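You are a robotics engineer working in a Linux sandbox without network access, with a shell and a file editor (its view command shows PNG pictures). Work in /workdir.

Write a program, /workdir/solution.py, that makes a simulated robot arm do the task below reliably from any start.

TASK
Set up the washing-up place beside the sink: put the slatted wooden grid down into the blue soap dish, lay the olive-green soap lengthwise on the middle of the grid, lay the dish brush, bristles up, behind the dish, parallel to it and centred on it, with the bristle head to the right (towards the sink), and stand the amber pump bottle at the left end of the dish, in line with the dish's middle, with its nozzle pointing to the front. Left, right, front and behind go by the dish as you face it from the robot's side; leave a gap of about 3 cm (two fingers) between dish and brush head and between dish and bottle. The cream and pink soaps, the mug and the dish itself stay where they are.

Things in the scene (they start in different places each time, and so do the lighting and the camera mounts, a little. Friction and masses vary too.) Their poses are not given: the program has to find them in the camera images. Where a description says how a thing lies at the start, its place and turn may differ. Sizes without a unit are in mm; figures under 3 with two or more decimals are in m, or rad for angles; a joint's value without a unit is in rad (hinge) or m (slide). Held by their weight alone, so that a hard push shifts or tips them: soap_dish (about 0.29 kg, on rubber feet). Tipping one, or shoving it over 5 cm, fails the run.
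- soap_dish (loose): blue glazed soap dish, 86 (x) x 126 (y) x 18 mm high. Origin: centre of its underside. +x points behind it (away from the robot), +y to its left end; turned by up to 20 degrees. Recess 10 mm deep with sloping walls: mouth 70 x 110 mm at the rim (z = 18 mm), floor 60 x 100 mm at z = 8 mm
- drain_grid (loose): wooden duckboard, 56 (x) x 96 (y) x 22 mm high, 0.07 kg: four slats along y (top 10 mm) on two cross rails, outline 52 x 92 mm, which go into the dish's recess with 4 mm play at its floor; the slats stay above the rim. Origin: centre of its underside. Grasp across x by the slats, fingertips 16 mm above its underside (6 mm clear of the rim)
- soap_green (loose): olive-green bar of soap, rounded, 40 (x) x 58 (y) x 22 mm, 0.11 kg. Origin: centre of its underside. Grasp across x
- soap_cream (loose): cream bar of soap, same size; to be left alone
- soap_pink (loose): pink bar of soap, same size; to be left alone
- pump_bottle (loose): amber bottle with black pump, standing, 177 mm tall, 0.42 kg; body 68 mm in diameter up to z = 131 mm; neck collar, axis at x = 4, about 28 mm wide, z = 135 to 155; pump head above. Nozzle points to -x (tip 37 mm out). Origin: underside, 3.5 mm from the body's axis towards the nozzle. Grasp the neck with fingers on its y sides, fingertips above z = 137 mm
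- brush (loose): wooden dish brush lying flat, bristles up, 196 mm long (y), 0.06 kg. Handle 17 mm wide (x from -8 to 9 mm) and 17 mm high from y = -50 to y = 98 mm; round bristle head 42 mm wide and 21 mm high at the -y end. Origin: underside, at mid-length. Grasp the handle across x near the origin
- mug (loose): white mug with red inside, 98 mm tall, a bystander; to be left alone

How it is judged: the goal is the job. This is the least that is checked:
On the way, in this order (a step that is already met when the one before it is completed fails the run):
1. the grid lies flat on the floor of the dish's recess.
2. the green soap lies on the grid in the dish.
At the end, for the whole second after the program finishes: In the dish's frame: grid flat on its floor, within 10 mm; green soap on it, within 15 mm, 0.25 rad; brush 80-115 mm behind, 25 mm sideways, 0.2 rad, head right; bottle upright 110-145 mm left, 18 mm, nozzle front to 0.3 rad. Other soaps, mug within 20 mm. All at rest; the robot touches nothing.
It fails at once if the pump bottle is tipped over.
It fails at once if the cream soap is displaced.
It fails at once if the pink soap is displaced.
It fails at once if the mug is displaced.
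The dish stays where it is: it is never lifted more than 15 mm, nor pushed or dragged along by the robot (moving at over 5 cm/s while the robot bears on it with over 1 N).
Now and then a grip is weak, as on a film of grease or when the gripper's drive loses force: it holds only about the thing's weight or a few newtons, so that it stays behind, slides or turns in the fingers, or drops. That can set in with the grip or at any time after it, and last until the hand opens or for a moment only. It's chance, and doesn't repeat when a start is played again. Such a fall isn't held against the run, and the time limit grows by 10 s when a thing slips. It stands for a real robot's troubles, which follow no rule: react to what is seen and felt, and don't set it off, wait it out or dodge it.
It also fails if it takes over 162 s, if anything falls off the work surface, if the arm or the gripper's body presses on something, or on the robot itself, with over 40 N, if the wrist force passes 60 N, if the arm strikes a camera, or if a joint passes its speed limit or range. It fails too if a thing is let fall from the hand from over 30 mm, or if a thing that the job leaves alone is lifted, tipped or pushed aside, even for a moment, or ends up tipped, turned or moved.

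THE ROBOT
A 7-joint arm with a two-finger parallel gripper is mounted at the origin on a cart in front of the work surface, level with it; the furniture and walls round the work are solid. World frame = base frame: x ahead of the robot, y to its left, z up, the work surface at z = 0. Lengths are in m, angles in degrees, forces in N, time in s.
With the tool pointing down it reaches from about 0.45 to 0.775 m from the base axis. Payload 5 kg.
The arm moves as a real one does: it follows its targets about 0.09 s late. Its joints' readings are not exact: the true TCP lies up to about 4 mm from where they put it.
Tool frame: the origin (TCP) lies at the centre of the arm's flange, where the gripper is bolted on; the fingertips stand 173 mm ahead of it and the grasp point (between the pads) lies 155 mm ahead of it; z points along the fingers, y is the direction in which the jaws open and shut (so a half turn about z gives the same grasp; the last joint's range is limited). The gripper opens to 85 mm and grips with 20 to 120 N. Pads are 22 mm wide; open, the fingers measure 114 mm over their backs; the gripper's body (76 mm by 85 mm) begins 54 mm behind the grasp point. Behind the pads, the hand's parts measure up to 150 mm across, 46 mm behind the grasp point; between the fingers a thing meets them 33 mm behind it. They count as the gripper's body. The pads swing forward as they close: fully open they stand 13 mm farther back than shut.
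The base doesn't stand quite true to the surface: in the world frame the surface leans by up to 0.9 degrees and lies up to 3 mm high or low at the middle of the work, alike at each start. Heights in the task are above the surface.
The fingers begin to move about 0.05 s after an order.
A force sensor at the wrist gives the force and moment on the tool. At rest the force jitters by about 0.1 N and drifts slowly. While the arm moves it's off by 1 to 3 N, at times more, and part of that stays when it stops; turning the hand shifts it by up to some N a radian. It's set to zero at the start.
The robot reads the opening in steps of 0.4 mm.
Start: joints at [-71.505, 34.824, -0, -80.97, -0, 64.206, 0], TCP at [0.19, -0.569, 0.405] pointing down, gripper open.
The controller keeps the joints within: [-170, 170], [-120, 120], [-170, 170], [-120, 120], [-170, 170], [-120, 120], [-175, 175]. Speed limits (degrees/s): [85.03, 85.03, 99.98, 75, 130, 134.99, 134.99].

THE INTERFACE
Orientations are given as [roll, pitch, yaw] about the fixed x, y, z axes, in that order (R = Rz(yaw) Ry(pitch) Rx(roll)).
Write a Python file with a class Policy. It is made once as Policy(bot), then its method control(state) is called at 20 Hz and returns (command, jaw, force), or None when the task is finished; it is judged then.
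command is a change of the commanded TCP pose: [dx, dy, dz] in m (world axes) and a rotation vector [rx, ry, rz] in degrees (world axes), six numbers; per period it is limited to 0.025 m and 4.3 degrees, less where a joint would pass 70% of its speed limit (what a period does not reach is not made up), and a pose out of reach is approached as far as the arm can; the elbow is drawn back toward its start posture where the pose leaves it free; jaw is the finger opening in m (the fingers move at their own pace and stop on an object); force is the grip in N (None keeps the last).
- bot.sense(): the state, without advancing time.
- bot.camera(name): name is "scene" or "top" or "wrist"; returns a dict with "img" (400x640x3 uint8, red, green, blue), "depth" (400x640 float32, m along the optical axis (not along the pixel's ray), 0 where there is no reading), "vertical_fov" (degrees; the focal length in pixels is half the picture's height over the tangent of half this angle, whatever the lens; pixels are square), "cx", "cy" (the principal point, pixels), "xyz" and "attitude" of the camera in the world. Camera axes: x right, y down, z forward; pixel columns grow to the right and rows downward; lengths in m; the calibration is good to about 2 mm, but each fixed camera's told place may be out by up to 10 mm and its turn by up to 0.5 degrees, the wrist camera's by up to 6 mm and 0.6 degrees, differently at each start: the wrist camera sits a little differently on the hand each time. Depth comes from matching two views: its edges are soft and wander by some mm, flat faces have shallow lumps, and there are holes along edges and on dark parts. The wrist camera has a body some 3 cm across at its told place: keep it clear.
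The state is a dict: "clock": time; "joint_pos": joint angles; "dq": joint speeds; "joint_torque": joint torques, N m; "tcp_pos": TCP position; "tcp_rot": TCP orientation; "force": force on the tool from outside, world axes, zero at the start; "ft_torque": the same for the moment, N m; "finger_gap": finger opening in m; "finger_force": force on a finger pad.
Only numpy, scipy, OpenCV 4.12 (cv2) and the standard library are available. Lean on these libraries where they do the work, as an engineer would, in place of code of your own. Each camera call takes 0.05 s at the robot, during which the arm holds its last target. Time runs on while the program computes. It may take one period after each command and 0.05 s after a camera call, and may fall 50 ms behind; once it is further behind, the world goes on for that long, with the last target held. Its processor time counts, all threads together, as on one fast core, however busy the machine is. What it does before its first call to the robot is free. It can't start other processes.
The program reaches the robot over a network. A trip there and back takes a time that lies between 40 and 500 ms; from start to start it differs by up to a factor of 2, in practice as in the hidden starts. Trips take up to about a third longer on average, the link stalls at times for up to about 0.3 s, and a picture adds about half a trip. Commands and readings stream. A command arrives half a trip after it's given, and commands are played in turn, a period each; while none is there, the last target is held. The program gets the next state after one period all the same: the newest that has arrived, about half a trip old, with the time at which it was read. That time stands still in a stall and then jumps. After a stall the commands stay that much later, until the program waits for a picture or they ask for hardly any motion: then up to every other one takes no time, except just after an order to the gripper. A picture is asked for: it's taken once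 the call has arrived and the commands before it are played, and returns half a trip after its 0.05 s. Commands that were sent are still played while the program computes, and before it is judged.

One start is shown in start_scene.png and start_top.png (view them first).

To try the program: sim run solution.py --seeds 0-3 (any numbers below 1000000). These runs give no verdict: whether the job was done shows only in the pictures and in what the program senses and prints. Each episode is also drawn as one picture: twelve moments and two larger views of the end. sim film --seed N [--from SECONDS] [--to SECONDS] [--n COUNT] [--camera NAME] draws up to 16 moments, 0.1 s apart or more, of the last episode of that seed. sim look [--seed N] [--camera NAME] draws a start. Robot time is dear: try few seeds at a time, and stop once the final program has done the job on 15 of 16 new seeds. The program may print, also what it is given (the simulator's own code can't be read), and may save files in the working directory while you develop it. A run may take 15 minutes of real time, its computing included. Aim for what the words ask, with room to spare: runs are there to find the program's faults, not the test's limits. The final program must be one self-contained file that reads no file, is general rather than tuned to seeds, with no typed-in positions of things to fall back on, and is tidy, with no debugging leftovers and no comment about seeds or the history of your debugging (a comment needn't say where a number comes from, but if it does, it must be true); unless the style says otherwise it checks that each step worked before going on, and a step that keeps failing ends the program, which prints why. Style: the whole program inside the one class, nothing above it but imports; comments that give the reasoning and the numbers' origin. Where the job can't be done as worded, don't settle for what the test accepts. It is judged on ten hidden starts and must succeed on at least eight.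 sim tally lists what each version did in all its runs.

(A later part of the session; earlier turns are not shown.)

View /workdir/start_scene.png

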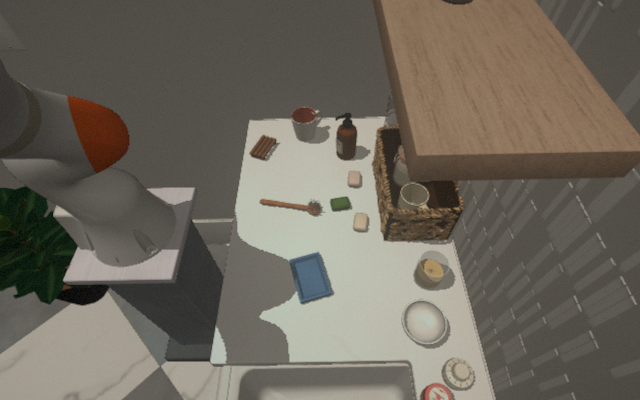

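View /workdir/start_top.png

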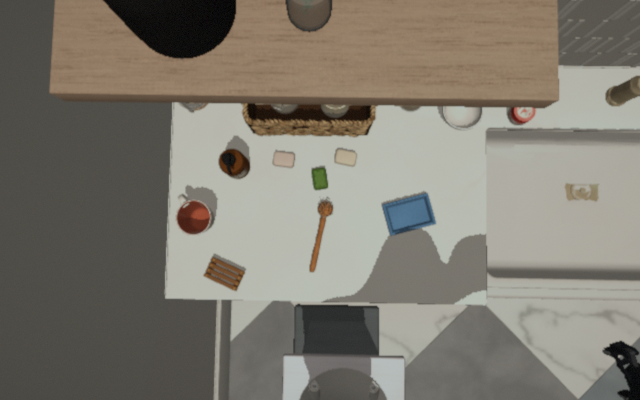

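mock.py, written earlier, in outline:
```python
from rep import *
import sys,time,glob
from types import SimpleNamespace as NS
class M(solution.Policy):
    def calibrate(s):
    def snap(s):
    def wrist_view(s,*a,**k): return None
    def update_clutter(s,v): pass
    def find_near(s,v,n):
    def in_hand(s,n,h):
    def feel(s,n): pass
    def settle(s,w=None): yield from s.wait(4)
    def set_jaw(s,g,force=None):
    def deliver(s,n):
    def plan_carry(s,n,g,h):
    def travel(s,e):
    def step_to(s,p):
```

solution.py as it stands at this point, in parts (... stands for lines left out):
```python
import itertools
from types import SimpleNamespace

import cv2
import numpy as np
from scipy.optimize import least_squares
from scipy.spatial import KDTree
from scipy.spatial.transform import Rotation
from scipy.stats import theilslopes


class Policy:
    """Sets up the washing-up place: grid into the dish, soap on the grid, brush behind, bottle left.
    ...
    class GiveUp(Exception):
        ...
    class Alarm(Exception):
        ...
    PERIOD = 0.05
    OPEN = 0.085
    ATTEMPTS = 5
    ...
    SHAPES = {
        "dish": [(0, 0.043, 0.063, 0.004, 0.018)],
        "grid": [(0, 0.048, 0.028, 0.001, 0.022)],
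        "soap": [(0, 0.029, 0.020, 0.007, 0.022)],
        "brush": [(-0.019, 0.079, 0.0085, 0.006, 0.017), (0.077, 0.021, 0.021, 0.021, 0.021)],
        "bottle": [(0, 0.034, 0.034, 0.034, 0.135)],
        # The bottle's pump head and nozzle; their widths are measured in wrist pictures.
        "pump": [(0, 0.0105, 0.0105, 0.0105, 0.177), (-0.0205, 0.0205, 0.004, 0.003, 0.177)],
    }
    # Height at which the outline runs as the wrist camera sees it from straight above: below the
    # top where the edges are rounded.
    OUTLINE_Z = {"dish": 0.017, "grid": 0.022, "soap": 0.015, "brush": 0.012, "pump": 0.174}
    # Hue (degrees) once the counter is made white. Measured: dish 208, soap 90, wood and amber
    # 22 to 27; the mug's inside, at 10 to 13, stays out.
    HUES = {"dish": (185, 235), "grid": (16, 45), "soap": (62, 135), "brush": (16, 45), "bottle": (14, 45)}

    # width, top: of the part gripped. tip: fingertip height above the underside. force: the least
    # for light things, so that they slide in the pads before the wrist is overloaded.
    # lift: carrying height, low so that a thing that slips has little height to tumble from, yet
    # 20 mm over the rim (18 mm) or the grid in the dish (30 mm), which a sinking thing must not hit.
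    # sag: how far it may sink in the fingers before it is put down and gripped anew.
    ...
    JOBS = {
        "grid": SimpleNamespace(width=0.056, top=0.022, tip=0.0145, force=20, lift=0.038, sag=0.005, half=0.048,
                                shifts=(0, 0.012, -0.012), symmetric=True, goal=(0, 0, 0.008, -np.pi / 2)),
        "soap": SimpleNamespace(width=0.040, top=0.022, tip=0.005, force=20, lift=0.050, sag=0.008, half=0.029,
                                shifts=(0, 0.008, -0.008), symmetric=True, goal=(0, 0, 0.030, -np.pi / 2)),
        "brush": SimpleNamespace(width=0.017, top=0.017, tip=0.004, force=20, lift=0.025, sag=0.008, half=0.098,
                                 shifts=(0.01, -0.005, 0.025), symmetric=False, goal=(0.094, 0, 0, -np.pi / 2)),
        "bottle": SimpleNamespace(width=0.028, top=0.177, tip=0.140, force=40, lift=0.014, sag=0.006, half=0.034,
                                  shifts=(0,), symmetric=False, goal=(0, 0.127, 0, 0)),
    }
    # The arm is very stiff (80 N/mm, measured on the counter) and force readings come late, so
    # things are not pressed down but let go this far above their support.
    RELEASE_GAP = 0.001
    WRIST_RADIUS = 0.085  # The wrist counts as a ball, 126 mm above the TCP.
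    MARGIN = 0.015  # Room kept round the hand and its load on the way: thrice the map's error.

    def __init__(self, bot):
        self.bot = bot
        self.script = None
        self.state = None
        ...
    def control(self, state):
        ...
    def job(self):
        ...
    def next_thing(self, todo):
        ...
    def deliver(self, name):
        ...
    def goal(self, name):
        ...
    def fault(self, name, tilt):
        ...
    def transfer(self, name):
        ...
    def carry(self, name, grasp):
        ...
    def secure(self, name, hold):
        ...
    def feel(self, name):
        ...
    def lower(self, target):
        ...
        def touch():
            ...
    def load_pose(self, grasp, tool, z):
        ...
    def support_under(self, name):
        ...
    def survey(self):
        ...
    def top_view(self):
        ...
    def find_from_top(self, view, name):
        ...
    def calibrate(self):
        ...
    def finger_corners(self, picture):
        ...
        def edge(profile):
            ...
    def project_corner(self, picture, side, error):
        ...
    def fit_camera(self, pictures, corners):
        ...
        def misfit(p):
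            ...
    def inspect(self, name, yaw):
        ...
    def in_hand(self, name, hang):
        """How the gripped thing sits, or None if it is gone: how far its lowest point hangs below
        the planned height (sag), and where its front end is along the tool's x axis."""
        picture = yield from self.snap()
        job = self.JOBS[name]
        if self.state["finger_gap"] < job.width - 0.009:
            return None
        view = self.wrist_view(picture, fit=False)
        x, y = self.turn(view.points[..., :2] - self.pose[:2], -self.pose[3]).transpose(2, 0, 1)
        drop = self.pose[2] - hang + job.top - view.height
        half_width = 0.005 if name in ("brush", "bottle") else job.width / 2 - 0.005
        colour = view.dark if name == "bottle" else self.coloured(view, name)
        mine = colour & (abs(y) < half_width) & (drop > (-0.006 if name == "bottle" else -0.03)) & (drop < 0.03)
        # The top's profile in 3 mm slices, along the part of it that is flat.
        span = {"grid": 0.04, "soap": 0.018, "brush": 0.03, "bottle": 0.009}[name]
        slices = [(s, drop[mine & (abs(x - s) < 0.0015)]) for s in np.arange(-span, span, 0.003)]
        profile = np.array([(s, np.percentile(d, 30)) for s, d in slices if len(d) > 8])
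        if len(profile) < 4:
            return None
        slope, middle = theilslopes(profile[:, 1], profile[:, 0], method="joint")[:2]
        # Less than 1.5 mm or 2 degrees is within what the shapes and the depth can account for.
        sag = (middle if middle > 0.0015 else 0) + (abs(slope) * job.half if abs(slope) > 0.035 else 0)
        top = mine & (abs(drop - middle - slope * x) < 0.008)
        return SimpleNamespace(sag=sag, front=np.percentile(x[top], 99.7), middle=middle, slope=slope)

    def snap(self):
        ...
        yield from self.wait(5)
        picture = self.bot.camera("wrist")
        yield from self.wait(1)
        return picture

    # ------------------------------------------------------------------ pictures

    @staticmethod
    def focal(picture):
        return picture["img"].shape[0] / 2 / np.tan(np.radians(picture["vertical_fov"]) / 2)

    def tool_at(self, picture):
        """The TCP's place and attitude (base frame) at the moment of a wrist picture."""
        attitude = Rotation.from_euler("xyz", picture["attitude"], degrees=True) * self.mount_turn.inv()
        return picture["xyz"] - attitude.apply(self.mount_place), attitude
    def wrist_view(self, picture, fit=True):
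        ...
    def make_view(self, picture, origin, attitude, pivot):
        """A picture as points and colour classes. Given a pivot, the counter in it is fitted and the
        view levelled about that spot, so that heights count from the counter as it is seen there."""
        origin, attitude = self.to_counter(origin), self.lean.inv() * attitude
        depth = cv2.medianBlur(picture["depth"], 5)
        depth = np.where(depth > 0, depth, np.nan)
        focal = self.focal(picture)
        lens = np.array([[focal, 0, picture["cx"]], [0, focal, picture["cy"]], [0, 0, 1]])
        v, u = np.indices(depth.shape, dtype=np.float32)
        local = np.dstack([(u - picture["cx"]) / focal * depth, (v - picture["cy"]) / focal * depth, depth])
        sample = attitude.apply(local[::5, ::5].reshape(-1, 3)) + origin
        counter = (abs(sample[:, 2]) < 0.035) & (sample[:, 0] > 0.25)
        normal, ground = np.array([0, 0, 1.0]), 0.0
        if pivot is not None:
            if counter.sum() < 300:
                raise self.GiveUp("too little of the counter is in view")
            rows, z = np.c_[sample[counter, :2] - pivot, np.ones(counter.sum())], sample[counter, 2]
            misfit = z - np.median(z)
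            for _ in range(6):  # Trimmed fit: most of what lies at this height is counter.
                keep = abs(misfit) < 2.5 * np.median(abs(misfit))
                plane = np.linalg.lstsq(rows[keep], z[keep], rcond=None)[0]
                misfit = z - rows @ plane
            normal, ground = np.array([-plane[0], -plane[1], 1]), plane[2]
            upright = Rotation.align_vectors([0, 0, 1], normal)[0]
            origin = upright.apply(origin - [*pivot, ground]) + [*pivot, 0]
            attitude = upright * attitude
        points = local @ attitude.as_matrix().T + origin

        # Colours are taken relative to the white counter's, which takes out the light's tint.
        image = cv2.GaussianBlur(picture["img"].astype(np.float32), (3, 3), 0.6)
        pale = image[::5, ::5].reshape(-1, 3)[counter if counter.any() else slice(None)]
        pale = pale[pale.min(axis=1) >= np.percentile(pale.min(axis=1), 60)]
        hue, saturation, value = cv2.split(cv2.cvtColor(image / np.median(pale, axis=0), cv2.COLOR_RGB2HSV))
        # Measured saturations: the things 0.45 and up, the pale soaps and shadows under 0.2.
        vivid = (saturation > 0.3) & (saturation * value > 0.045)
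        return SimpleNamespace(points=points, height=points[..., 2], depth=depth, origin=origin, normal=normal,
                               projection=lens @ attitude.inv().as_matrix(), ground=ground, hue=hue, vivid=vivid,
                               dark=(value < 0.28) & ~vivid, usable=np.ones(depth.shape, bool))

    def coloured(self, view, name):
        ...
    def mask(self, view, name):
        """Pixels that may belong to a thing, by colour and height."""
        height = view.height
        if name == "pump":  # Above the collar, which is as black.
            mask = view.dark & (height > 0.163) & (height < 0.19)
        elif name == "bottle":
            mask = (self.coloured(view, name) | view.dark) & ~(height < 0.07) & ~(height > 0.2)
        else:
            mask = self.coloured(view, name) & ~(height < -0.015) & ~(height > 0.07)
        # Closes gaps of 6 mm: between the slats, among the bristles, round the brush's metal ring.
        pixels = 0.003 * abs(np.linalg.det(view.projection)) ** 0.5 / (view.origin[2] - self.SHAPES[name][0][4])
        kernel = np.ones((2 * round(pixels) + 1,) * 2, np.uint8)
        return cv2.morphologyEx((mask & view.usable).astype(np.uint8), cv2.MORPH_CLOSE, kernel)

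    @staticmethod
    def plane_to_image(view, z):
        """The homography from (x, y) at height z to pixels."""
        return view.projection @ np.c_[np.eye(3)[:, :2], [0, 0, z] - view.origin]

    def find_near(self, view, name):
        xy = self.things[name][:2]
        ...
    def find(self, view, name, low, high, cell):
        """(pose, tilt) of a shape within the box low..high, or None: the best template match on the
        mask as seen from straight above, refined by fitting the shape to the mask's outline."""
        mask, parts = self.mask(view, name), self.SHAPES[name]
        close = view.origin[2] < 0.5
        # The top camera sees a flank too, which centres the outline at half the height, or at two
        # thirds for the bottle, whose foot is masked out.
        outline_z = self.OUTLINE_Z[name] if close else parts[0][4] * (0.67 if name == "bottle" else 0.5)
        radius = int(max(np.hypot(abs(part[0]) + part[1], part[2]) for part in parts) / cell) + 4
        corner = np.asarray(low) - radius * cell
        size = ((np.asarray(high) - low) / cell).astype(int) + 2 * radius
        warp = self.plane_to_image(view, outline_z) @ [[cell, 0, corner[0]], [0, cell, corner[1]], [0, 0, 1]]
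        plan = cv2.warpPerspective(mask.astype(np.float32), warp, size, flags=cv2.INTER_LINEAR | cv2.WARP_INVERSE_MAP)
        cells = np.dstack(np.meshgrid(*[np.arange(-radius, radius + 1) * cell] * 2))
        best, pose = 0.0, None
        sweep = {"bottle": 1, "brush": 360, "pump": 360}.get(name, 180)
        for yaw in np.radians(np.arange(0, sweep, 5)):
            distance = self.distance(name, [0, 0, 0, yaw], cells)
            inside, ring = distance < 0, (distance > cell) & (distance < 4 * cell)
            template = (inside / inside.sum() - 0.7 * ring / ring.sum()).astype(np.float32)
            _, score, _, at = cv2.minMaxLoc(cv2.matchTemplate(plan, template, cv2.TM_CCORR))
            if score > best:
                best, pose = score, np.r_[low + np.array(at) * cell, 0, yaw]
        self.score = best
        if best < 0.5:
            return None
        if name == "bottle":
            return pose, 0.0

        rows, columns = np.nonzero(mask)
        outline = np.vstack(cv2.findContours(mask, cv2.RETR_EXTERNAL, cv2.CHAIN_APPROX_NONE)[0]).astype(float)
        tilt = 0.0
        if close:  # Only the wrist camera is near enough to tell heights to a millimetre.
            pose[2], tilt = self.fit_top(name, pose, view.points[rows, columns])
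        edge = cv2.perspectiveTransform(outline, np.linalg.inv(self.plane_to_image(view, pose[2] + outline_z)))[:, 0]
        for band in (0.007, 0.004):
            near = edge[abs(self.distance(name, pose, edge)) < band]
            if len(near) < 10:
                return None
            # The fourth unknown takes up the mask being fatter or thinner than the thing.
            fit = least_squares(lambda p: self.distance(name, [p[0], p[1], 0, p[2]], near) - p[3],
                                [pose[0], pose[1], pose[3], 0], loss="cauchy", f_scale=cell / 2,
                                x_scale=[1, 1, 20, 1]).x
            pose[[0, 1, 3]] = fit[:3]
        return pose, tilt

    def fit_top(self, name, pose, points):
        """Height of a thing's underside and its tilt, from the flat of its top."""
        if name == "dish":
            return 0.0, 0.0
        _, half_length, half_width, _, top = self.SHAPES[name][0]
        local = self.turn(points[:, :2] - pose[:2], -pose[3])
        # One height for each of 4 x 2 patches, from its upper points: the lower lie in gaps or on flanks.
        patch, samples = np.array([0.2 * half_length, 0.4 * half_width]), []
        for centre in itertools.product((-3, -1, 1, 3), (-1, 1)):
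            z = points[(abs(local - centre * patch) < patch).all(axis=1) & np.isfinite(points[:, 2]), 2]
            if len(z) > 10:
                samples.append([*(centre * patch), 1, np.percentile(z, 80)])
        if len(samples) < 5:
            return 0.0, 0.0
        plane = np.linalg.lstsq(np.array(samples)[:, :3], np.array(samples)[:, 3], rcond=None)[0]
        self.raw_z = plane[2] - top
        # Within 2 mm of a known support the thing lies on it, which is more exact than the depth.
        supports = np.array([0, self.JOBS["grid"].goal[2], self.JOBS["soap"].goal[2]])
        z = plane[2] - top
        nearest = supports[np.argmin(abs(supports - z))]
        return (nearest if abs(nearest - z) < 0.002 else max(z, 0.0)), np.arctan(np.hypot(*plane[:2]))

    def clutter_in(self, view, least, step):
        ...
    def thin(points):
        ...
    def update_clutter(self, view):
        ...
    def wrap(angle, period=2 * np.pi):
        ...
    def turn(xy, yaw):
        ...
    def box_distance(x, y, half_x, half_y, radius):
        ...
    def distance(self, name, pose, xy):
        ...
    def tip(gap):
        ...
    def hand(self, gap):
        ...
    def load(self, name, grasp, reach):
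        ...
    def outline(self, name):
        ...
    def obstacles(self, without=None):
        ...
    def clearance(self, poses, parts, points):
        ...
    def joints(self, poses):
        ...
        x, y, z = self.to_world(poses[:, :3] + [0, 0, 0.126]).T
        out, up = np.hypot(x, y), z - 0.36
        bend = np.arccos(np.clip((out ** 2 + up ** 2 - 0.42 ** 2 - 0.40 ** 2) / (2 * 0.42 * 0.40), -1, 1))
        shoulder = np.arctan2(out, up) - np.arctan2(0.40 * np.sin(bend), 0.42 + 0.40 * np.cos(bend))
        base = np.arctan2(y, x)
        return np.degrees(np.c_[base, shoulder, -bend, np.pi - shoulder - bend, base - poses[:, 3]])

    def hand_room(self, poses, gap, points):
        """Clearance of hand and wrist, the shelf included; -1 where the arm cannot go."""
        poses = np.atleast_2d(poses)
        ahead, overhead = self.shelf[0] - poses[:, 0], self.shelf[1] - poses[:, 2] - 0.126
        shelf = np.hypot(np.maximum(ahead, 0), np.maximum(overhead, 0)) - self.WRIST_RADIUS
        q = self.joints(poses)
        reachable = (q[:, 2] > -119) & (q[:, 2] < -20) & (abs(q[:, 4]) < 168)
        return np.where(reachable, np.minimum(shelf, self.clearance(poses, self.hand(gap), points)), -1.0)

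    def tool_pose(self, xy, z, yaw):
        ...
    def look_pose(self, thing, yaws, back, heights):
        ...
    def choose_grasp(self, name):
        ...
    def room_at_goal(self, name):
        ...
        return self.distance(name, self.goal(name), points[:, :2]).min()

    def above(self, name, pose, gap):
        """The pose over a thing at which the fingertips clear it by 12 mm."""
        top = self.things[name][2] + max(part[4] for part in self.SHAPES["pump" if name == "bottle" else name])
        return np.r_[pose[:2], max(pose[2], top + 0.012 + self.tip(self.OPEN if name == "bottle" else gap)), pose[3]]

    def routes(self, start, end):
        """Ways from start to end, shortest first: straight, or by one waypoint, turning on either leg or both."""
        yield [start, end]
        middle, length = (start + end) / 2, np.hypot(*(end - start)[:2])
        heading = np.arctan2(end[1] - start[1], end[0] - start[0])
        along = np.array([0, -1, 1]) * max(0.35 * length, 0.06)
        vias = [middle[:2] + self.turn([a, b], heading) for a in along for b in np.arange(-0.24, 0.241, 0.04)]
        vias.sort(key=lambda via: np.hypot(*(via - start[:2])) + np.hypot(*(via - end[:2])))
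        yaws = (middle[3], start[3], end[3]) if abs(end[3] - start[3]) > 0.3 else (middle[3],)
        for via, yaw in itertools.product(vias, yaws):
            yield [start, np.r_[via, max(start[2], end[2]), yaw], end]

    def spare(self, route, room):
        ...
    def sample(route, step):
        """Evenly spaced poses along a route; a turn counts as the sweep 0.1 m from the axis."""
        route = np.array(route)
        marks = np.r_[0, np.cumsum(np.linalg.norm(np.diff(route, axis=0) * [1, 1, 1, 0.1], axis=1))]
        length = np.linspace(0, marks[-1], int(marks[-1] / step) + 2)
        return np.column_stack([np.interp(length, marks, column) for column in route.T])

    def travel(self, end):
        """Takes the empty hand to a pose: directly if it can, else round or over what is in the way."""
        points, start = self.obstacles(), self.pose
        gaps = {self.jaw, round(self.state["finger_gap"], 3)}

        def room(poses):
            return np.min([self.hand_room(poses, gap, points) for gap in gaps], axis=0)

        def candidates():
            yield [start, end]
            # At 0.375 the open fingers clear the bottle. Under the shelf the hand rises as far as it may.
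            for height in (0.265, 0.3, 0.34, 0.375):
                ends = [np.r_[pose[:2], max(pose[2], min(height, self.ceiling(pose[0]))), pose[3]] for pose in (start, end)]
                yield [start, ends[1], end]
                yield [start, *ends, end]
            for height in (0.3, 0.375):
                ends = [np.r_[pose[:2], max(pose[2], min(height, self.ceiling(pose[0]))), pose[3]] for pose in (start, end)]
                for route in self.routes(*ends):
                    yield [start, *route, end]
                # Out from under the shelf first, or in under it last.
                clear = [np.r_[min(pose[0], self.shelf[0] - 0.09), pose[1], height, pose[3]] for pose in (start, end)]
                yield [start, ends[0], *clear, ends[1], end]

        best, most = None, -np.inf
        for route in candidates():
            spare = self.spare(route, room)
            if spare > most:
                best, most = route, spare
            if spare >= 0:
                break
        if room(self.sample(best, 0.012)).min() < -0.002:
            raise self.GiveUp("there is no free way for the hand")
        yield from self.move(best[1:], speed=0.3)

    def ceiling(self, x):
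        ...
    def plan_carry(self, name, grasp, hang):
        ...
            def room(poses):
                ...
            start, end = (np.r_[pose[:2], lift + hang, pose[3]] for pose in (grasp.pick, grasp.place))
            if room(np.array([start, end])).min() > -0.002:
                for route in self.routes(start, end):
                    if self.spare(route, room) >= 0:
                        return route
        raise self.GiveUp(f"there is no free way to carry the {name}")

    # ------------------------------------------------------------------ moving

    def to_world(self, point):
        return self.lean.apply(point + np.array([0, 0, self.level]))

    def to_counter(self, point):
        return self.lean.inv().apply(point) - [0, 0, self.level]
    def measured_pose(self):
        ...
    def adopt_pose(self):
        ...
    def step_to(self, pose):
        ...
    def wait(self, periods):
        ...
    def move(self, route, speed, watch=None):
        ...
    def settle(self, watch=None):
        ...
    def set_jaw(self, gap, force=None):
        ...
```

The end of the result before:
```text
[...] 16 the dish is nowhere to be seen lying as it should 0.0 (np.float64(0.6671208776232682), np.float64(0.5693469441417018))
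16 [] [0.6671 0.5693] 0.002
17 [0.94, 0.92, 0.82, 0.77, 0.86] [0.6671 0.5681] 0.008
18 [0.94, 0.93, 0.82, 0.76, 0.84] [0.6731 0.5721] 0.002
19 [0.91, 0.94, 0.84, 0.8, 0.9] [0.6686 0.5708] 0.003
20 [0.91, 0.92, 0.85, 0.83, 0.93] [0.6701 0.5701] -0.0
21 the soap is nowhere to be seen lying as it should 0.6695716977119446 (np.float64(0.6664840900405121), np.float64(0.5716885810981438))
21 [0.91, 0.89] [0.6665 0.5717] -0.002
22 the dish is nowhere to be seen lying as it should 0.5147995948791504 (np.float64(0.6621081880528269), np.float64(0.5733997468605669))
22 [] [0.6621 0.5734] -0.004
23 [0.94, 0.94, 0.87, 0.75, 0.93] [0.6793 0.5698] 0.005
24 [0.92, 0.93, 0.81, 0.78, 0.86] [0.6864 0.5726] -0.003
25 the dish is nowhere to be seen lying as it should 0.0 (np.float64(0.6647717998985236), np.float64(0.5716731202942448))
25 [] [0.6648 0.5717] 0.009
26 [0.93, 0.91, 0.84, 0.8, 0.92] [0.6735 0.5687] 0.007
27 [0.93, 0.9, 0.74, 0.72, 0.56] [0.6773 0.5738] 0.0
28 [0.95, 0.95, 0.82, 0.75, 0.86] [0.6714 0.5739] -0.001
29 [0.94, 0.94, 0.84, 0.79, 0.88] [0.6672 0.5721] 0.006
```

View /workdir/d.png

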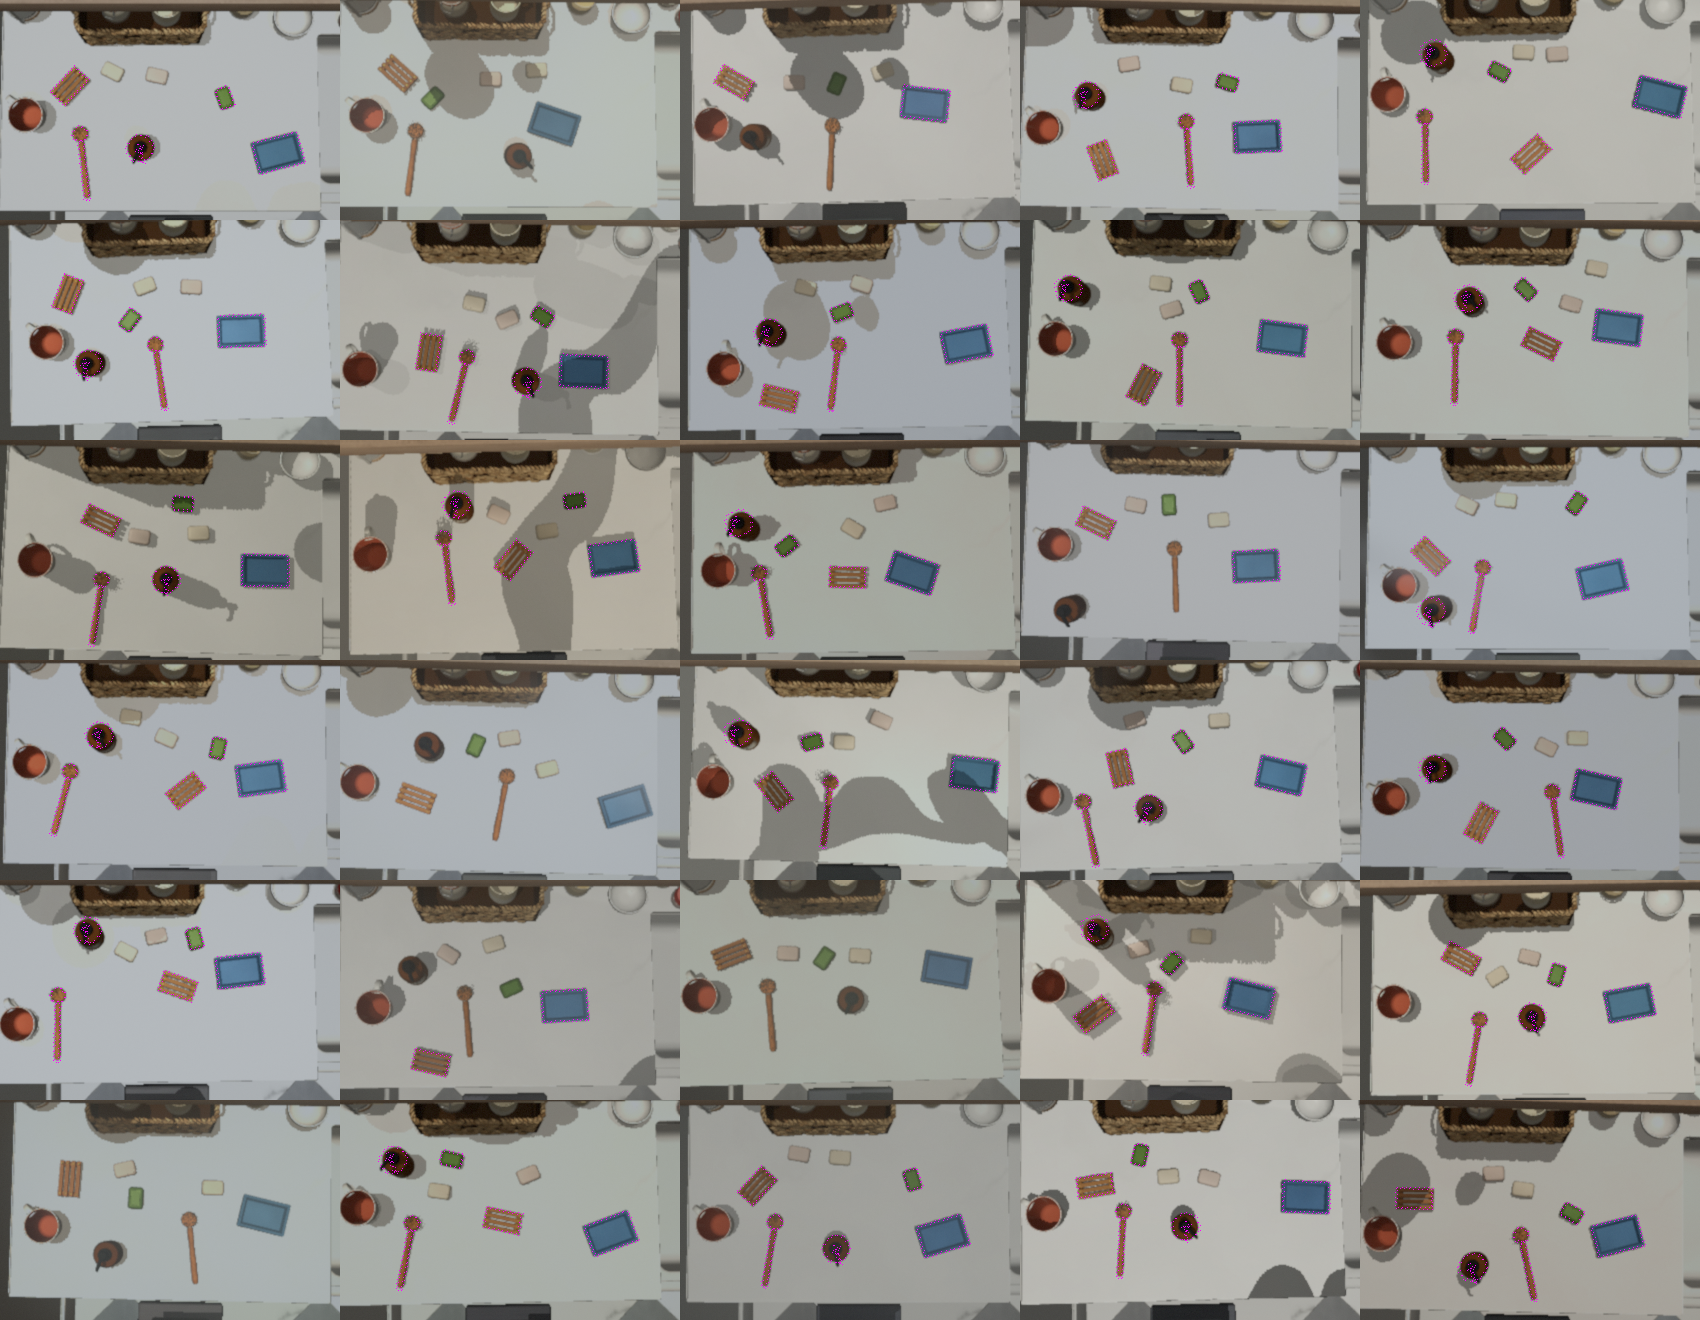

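```bash
cd /workdir; python3 - <<'E'
s=open('solution.py').read()
def rep(a,b):
    global s
    assert s.count(a)==1,a
    s=s.replace(a,b)
def between(a,b,new):
    global s
    i=s.index(a);j=s.index(b,i);s=s[:i]+new+s[j:]
between("        # Measured saturations","        # Closes gaps of 6 mm",'''        saturation[saturation * value < 0.03] = 0  # In black parts it is all noise.
        return SimpleNamespace(points=points, height=points[..., 2], depth=depth, origin=origin, normal=normal,
                               projection=lens @ attitude.inv().as_matrix(), ground=ground, hue=hue,
                               saturation=saturation, value=value, usable=np.ones(depth.shape, bool))

    def mask(self, view, name, saturation):
        """Pixels that may belong to a thing. Glare can turn the bottle grey, so it goes by its height
        and by being darker than the counter and the mug; the other things go by colour."""
        height = view.height
        if name == "pump":  # Above the collar.
            mask = (view.value < 0.65) & (height > 0.163) & (height < 0.19)
        elif name == "bottle":  # Its dark parts leave holes in the depth.
            mask = (view.value < 0.65) & (height > 0.07) & (height < 0.2) | (view.value < 0.3) & np.isnan(height)
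        else:  # Shadows can be tinted, but they have no height.
            low, high = self.HUES[name]
            mask = ((view.saturation > saturation) & (view.hue > low) & (view.hue < high)
                    & ~(height < 0.002) & ~(height > 0.07))
''')
rep(', "bottle": (14, 45)}','}')
rep("wood and amber\n    # 22 to 27","wood\n    # 22 to 27")
rep("        mask, parts = self.mask(view, name), self.SHAPES[name]\n","""        # The things' saturation is 0.45 or more, but as little as 0.2 under glare; the counter's is 0.
        mask, parts = self.mask(view, name, 0.12), self.SHAPES[name]
""")
between("        rows, columns = np.nonzero(mask)\n        outline","    def fit_top",'''        # The outline is drawn at half the saturation that the thing shows in this picture.
        rows, columns = np.nonzero(mask)
        points = view.points[rows, columns]
        own = view.saturation[rows, columns][self.distance(name, pose, points[:, :2]) < 0]
        if len(own) == 0:
            return None
        mask = self.mask(view, name, np.clip(0.5 * np.median(own), 0.1, 0.3))
        tilt = 0.0
        if close:  # Only the wrist camera is near enough to tell heights to a millimetre.
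            pose[2], tilt = self.fit_top(name, pose, points)
        outline = np.vstack(cv2.findContours(mask, cv2.RETR_LIST, cv2.CHAIN_APPROX_NONE)[0]).astype(float)
        edge = cv2.perspectiveTransform(outline, np.linalg.inv(self.plane_to_image(view, pose[2] + outline_z)))[:, 0]
        for band in (3 * cell, 1.5 * cell):
            near = edge[abs(self.distance(name, pose, edge)) < band]
            if len(near) < 20:
                break
            # The fourth unknown takes up the mask being fatter or thinner than the thing.
            guess, leeway = np.array([pose[0], pose[1], pose[3], 0]), np.array([band, band, 0.12, cell])
            pose[[0, 1, 3]] = least_squares(lambda p: self.distance(name, [p[0], p[1], 0, p[2]], near) - p[3], guess,
                                            bounds=(guess - leeway, guess + leeway), x_scale=leeway,
                                            loss="cauchy", f_scale=cell / 2).x[:3]
        return pose, tilt

''')
rep('''        colour = view.dark if name == "bottle" else self.coloured(view, name)
        mine = colour & (abs(y) < half_width) & (drop > (-0.006 if name == "bottle" else -0.03)) & (drop < 0.03)
''','''        # Between the pads, below the palm and above whatever lies beneath, there is only the thing.
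        mine = (abs(y) < half_width) & (drop > (-0.006 if name == "bottle" else -0.025)) & (drop < 0.028)
''')
between("    def routes(","    @staticmethod\n    def sample","")
between("    def travel(","    # ------------------------------------------------------------------ moving",'''    def roomy(self, route, room, margin):
        """Whether a route keeps the margin all the way, or about as much as its ends have."""
        have = room(self.sample(route, 0.012))
        return have.min() > max(min(margin, have[0] - 0.002, have[-1] - 0.002), -0.002)

    def search(self, start, end, cost):
        """The cheapest level route from start to end for a cost per metre (1 where all is well):
        Dijkstra on a lattice in x, y and yaw, then straightened wherever that costs no more."""
        def price(a, b):
            poses = self.sample([a, b], 0.012)
            return cost(poses).mean() * np.linalg.norm((b - a) * self.METRIC)

        if cost(self.sample([start, end], 0.012)).max() < 1.5:
            return [start, end]
        step = np.array([0.025, 0.025, 1, 0.3])
        low = np.r_[0.25, min(start[1], end[1]) - 0.1, start[2], min(start[3], end[3]) - 0.8]
        high = np.r_[0.72, max(start[1], end[1]) + 0.1, start[2] + 0.5, max(start[3], end[3]) + 0.8]
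        nodes = np.array(list(itertools.product(*map(np.arange, low, high, step))))
        nodes = np.vstack([start, end, nodes[self.reachable(nodes)]])
        rate = np.concatenate([cost(chunk) for chunk in np.array_split(nodes, len(nodes) // 200 + 1)])
        a, b = KDTree(nodes / step).query_pairs(1.01, p=np.inf, output_type="ndarray").T
        weight = np.linalg.norm((nodes[a] - nodes[b]) * self.METRIC, axis=1) * (rate[a] + rate[b]) / 2 + 1e-9
        total, previous = dijkstra(csr_matrix((weight, (a, b)), shape=(len(nodes),) * 2), directed=False,
                                   indices=1, return_predecessors=True)
        if not np.isfinite(total[0]):
            return [start, end]
        path = [0]
        while path[-1] != 1:
            path.append(previous[path[-1]])
        route = [start]
        while len(path) > 1:
            reach = next((k for k in range(len(path) - 1, 1, -1)
                          if price(nodes[path[0]], nodes[path[k]]) < total[path[0]] - total[path[k]] + 0.03), 1)
            path = path[reach:]
            route.append(nodes[path[0]])
        return route

    def squeeze(self, room):
        """Cost per metre of having so little room: 1 down to the margin, 200 at a touch."""
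        return 1 + 200 * np.clip(1 - room / self.MARGIN, 0, 5) ** 2

    def travel(self, end):
        """Takes the empty hand to a pose: directly if it can, else over or round what is in the way."""
        points, start = self.obstacles(), self.pose
        gaps = {self.jaw, round(self.state["finger_gap"], 3)}

        def room(poses):
            return np.min([self.hand_room(poses, gap, points) for gap in gaps], axis=0)

        def raised(height):
            return [np.r_[pose[:2], max(height, start[2], end[2]), pose[3]] for pose in (start, end)]

        def candidates():
            yield [start, end], self.MARGIN
            for height in (0, 0.3, 0.34, 0.377):  # At the last the open fingers clear the bottle.
                yield [start, raised(height)[1], end], self.MARGIN
                yield [start, *raised(height), end], self.MARGIN
            for height in (0.34, 0.377):  # The former fits under the shelf.
                yield [start, *self.search(*raised(height), lambda poses: self.squeeze(room(poses))), end], 0.005

        for route, margin in candidates():
            if self.roomy(route, room, margin):
                yield from self.move(route[1:], speed=0.3)
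                return
        raise self.GiveUp("there is no free way for the hand")

    def plan_carry(self, name, grasp, hang):
        """A route for the loaded hand, beginning straight above the pick, as low as can be done.
        The load may fall at any moment, so it keeps over bare counter where a detour allows."""
        job, points = self.JOBS[name], self.obstacles(without=name)
        if job.symmetric:  # The grid and the soap are bound for the dish, and their lift clears it.
            points = points[self.distance("dish", self.things["dish"], points[:, :2]) > 0.002]
        load, shadow = self.load(name, grasp, hang), self.load(name, grasp, 1.0)

        def room(poses):
            return np.minimum(self.hand_room(poses, job.width, points), self.clearance(poses, load, points))

        def cost(poses):
            over = [np.clip(1 - self.clearance(poses, shadow, below) / self.MARGIN, 0, 1) for below in (points, self.clutter)]
            return self.squeeze(room(poses)) + 4 * over[0] + 20 * over[1]

        lowest = max(job.lift, self.things[name][2] + 0.012)
        for lift in (lowest, lowest + 0.025, 0.12):  # The last clears the mug.
            route = self.search(*(np.r_[pose[:2], lift + hang, pose[3]] for pose in (grasp.pick, grasp.place)), cost)
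            if self.roomy(route, room, 0.007):
                return route
        raise self.GiveUp(f"there is no free way to carry the {name}")

''')
rep('''along a route; a turn counts as the sweep 0.1 m from the axis."""''','''along a route."""''')
rep("    @staticmethod\n    def sample(route, step)","    def sample(self, route, step)")
rep("np.diff(route, axis=0) * [1, 1, 1, 0.1]","np.diff(route, axis=0) * self.METRIC")
rep("    WRIST_RADIUS =","    METRIC = np.array([1, 1, 1, 0.1])  # A turn counts as the way swept 0.1 m from the tool's axis.\n    WRIST_RADIUS =")
rep('''        q = self.joints(poses)
        reachable = (q[:, 2] > -119) & (q[:, 2] < -20) & (abs(q[:, 4]) < 168)
        return np.where(reachable,''','''        return np.where(self.reachable(poses),''')
rep("    def hand_room(",'''    def reachable(self, poses):
        """Elbow and last joint short of their stops, and the arm not stretched straight."""
        q = self.joints(poses)
        return (q[:, 2] > -119) & (q[:, 2] < -20) & (abs(q[:, 4]) < 168)

    def hand_room(''')
rep("from scipy.spatial import KDTree","from scipy.sparse import csr_matrix\nfrom scipy.sparse.csgraph import dijkstra\nfrom scipy.spatial import KDTree")
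open('solution.py','w').write(s)
E
cat > tv.py <<'E'
from mock import *
ims=[]
for k in range(30):
    p=make(k);p.adopt_pose()
    try: p.survey()
    except p.GiveUp as e: print(k,e,p.score,p.shelf)
    v=p.top_view();sc=[]
    im=p.bot.camera('top')['img'][...,::-1].copy()
    for n in p.things:
        p.find_from_top(v,n);sc.append((round(p.score,2),round(float(np.median(v.saturation[(p.distance(n,p.things[n],v.points[...,:2])<-.002)&(v.height<.2)])),2)))
        q=p.outline(n);r=(q-v.origin)@v.projection.T;r=(r[:,:2]/r[:,2:]).round().astype(int);im[r[::3,1],r[::3,0]]=(255,0,255)
    print(k,sc)
    ims.append(im[90:310,160:500])
cv2.imwrite('d.png',np.vstack([np.hstack(ims[i:i+5]) for i in range(0,30,5)]))
E
python3 tv.py; export OMP_NUM_THREADS=1; seq 0 29 | xargs -P4 -n4 python3 mock.py | sort -n
```

View /workdir/d.png

```text
0 [(0.95, 0.42), (0.97, 0.54), (0.95, 0.5), (0.9, 0.58), (0.86, 0.72)]
1 [(0.95, 0.27), (0.97, 0.39), (0.89, 0.29), (0.9, 0.41), (0.89, 0.25)]
2 [(0.97, 0.39), (0.98, 0.41), (0.89, 0.29), (0.9, 0.43), (0.91, 0.29)]
3 [(0.98, 0.42), (0.98, 0.52), (0.93, 0.49), (0.89, 0.59), (0.91, 0.75)]
4 [(0.99, 0.48), (0.98, 0.45), (0.96, 0.46), (0.9, 0.54), (0.89, 0.7)]
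5 [(0.97, 0.39), (0.97, 0.55), (0.86, 0.43), (0.89, 0.58), (0.93, 0.72)]
6 [(0.97, 0.51), (0.98, 0.51), (0.95, 0.55), (0.8, 0.55), (0.78, 0.7)]
7 [(0.98, 0.41), (0.99, 0.56), (0.94, 0.53), (0.9, 0.61), (0.93, 0.77)]
8 [(0.98, 0.48), (0.98, 0.5), (0.93, 0.48), (0.91, 0.57), (0.85, 0.65)]
9 [(0.98, 0.45), (0.97, 0.45), (0.91, 0.45), (0.91, 0.57), (0.91, 0.72)]
10 [(0.98, 0.49), (0.98, 0.46), (0.98, 0.56), (0.9, 0.56), (0.89, 0.69)]
11 [(0.98, 0.49), (0.97, 0.47), (0.91, 0.53), (0.92, 0.54), (0.9, 0.7)]
12 [(0.98, 0.45), (0.97, 0.48), (0.93, 0.51), (0.94, 0.58), (0.96, 0.76)]
13 [(0.97, 0.37), (0.97, 0.42), (0.93, 0.37), (0.81, 0.46), (0.92, 0.24)]
14 [(0.97, 0.41), (0.98, 0.38), (0.93, 0.53), (0.9, 0.43), (0.91, 0.35)]
15 [(0.98, 0.39), (0.98, 0.54), (0.95, 0.5), (0.96, 0.6), (0.89, 0.73)]
16 [(0.95, 0.24), (0.96, 0.44), (0.92, 0.39), (0.88, 0.47), (0.79, 0.23)]
17 [(0.98, 0.47), (0.98, 0.47), (0.93, 0.54), (0.92, 0.54), (0.89, 0.73)]
18 [(0.98, 0.47), (0.97, 0.5), (0.94, 0.4), (0.88, 0.5), (0.92, 0.47)]
19 [(0.97, 0.43), (0.98, 0.54), (0.95, 0.55), (0.9, 0.61), (0.91, 0.76)]
20 [(0.98, 0.4), (0.97, 0.51), (0.95, 0.45), (0.96, 0.58), (0.81, 0.74)]
21 [(0.98, 0.38), (0.96, 0.39), (0.88, 0.35), (0.88, 0.4), (0.9, 0.24)]
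22 [(0.96, 0.31), (0.97, 0.39), (0.9, 0.3), (0.87, 0.39), (0.71, 0.2)]
23 [(0.98, 0.49), (0.98, 0.51), (0.9, 0.54), (0.88, 0.54), (0.81, 0.63)]
24 [(0.98, 0.45), (0.98, 0.48), (0.92, 0.45), (0.92, 0.56), (0.85, 0.7)]
25 [(0.96, 0.28), (0.97, 0.44), (0.93, 0.34), (0.86, 0.43), (0.82, 0.25)]
26 [(0.98, 0.44), (0.96, 0.48), (0.92, 0.52), (0.87, 0.59), (0.93, 0.77)]
27 [(0.98, 0.43), (0.97, 0.42), (0.91, 0.38), (0.9, 0.46), (0.88, 0.36)]
28 [(0.99, 0.49), (0.99, 0.51), (0.91, 0.52), (0.87, 0.54), (0.84, 0.7)]
29 [(0.98, 0.48), (0.99, 0.5), (0.95, 0.47), (0.91, 0.58), (0.87, 0.74)]
0 T56 cpu4.1 least12 [ 0.45 -0.24  0.26] rb0.430 gr r30 g99 o24 L38/6 | so r21 g99 o24 L50/2 | br r5 g51 o24 L25/5 | bo r30 g45 o44 L14/2 ok
1 T55 cpu4.9 least12 [ 0.51 -0.11 -0.32] rb0.545 gr r19 g53 o24 L38/6 | so r21 g70 o24 L50/3 | br r5 g51 o24 L25/5 | bo r30 g45 o44 L14/3 ok
2 T59 cpu4.0 least4 [ 0.55 -0.14 -0.14] rb0.572 gr r4 g99 o24 L38/8 | so r21 g99 o24 L50/3 | br r5 g51 o24 L25/8 | bo r30 g45 o44 L14/2 ok
3 T52 cpu3.0 least7 [ 0.49 -0.16  0.06] rb0.480 gr r29 g99 o24 L38/3 | so r21 g99 o24 L50/2 | br r5 g51 o24 L25/3 | bo r30 g45 o44 L14/2 ok
4 T59 cpu4.5 least11 [ 0.56 -0.29 -0.26] rb0.611 gr r30 g99 o24 L38/2 | so r18 g99 o24 L50/2 | br r5 g51 o24 L25/4 | bo r28 g45 o44 L14/3 ok
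5 T53 cpu3.8 least9 [ 0.53 -0.12  0.  ] rb0.531 gr r30 g99 o24 L38/5 | so r18 g99 o24 L50/3 | br r5 g51 o24 L25/5 | bo r30 g45 o44 L14/2 ok
6 T51 cpu3.5 least12 [ 0.45 -0.18 -0.03] rb0.458 gr r23 g74 o24 L38/5 | so r21 g95 o24 L50/2 | br r5 g51 o24 L25/5 | bo r30 g45 o44 L14/2 ok
7 T54 cpu2.4 least12 [ 0.51 -0.27  0.16] rb0.506 gr r30 g99 o24 L38/2 | so r18 g99 o24 L50/2 | br r5 g51 o24 L25/3 | bo r30 g45 o44 L14/2 ok
8 T54 cpu3.4 least12 [ 0.52 -0.2  -0.1 ] rb0.540 gr r30 g99 o24 L38/4 | so r17 g99 o24 L50/2 | br r5 g51 o24 L25/3 | bo r30 g45 o44 L14/3 ok
9 T60 cpu5.7 least6 [ 0.57 -0.2  -0.12] rb0.587 gr r30 g99 o24 L38/2 | so r6 g99 o24 L50/4 | br r5 g51 o24 L50/7 | bo r30 g45 o44 L39/3 ok
10 T49 cpu13.8 least7 [ 0.49 -0.22 -0.  ] rb0.502 gr r29 g99 o24 L38/6 | br r16 g51 o24 L50/7 | bo r30 g45 o44 L14/2 FAIL soap there is no room to grip the soap or to put it down
11 T54 cpu3.8 least6 [ 0.53 -0.22  0.1 ] rb0.522 gr r30 g99 o24 L38/4 | so r21 g99 o24 L50/2 | br r5 g51 o24 L25/7 | bo r30 g45 o44 L14/4 ok
12 T53 cpu4.0 least8 [ 0.5  -0.1  -0.33] rb0.541 gr r30 g99 o24 L38/2 | so r11 g99 o24 L50/2 | br r5 g51 o24 L25/5 | bo r30 g45 o44 L14/3 ok
13 T63 cpu4.6 least7 [ 0.5  -0.14  0.07] rb0.493 gr r9 g99 o24 L38/5 | br r16 g51 o24 L25/10 | bo r30 g45 o44 L14/2 | so r1 g64 o24 L50/5 ok
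14 T32 cpu9.8 least13 [ 0.47 -0.15  0.22] rb0.441 br r13 g76 o24 L25/2 | bo r30 g58 o44 L14/2 FAIL grid there is no room to grip the grid or to put it down
15 T50 cpu3.8 least12 [ 0.51 -0.21  0.14] rb0.497 gr r30 g99 o24 L38/2 | so r21 g99 o24 L50/2 | br r5 g51 o24 L25/3 | bo r30 g45 o44 L14/3 ok
16 T56 cpu3.1 least12 [ 0.46 -0.28  0.31] rb0.451 gr r22 g99 o24 L38/2 | so r15 g99 o24 L50/3 | br r5 g51 o24 L25/5 | bo r30 g45 o44 L14/2 ok
17 T59 cpu4.2 least6 [ 0.53 -0.27 -0.1 ] rb0.560 gr r30 g99 o24 L38/3 | so r21 g99 o24 L50/4 | br r5 g51 o24 L25/3 | bo r30 g45 o44 L14/3 ok
18 T55 cpu4.7 least12 [ 0.52 -0.21 -0.25] rb0.563 gr r30 g99 o24 L38/4 | so r21 g99 o24 L50/2 | br r5 g51 o24 L25/6 | bo r30 g45 o44 L14/2 ok
19 T58 cpu4.4 least12 [ 0.5  -0.15 -0.2 ] rb0.525 gr r30 g44 o24 L38/3 | so r21 g65 o24 L50/3 | br r5 g51 o24 L25/11 | bo r30 g45 o44 L14/2 ok
20 T62 cpu8.9 least-2 [ 0.58 -0.18  0.11] rb0.571 gr r30 g99 o24 L38/2 | so r20 g99 o24 L50/2 | bo r30 g45 o44 L14/4 | br r-2 g51 o24 L50/11 ok
21 T6 cpu9.4 least30 [ 0.5  -0.14  0.05] rb0.491  FAIL grid there is no free way for the hand
22 T60 cpu7.3 least12 [ 0.57 -0.24 -0.21] rb0.605 gr r30 g99 o24 L38/7 | so r17 g99 o24 L50/4 | br r5 g51 o24 L50/7 | bo r30 g45 o44 L14/2 ok
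23 T53 cpu3.9 least10 [ 0.52 -0.11 -0.22] rb0.545 gr r12 g99 o24 L38/3 | so r18 g99 o24 L50/2 | br r5 g51 o24 L25/3 | bo r30 g45 o44 L14/3 ok
24 T57 cpu5.4 least12 [ 0.54 -0.21  0.17] rb0.525 gr r13 g99 o24 L38/5 | so r13 g99 o24 L50/2 | br r5 g51 o24 L50/6 | bo r30 g45 o44 L14/2 ok
25 T58 cpu4.2 least12 [ 0.51 -0.2  -0.22] rb0.545 gr r30 g99 o24 L38/4 | so r21 g99 o24 L50/4 | br r5 g51 o24 L25/5 | bo r30 g45 o44 L39/3 ok
26 T47 cpu10.2 least11 [ 0.47 -0.24  0.34] rb0.445 gr r30 g99 o24 L38/2 | br r16 g51 o24 L25/2 | bo r30 g45 o44 L14/4 FAIL soap there is no room to grip the soap or to put it down
27 T52 cpu3.8 least12 [ 0.47 -0.19  0.28] rb0.439 gr r30 g99 o24 L38/3 | so r21 g99 o24 L50/2 | br r5 g51 o24 L25/4 | bo r30 g45 o44 L14/2 ok
28 T62 cpu3.8 least6 [ 0.56 -0.28 -0.05] rb0.582 gr r30 g99 o24 L38/4 | so r12 g99 o24 L50/3 | br r5 g51 o24 L25/5 | bo r30 g45 o44 L14/2 ok
29 T52 cpu2.8 least6 [ 0.49 -0.2   0.28] rb0.463 gr r16 g99 o24 L38/5 | so r21 g99 o24 L50/2 | br r5 g51 o24 L25/3 | bo r30 g45 o44 L14/2 ok
```

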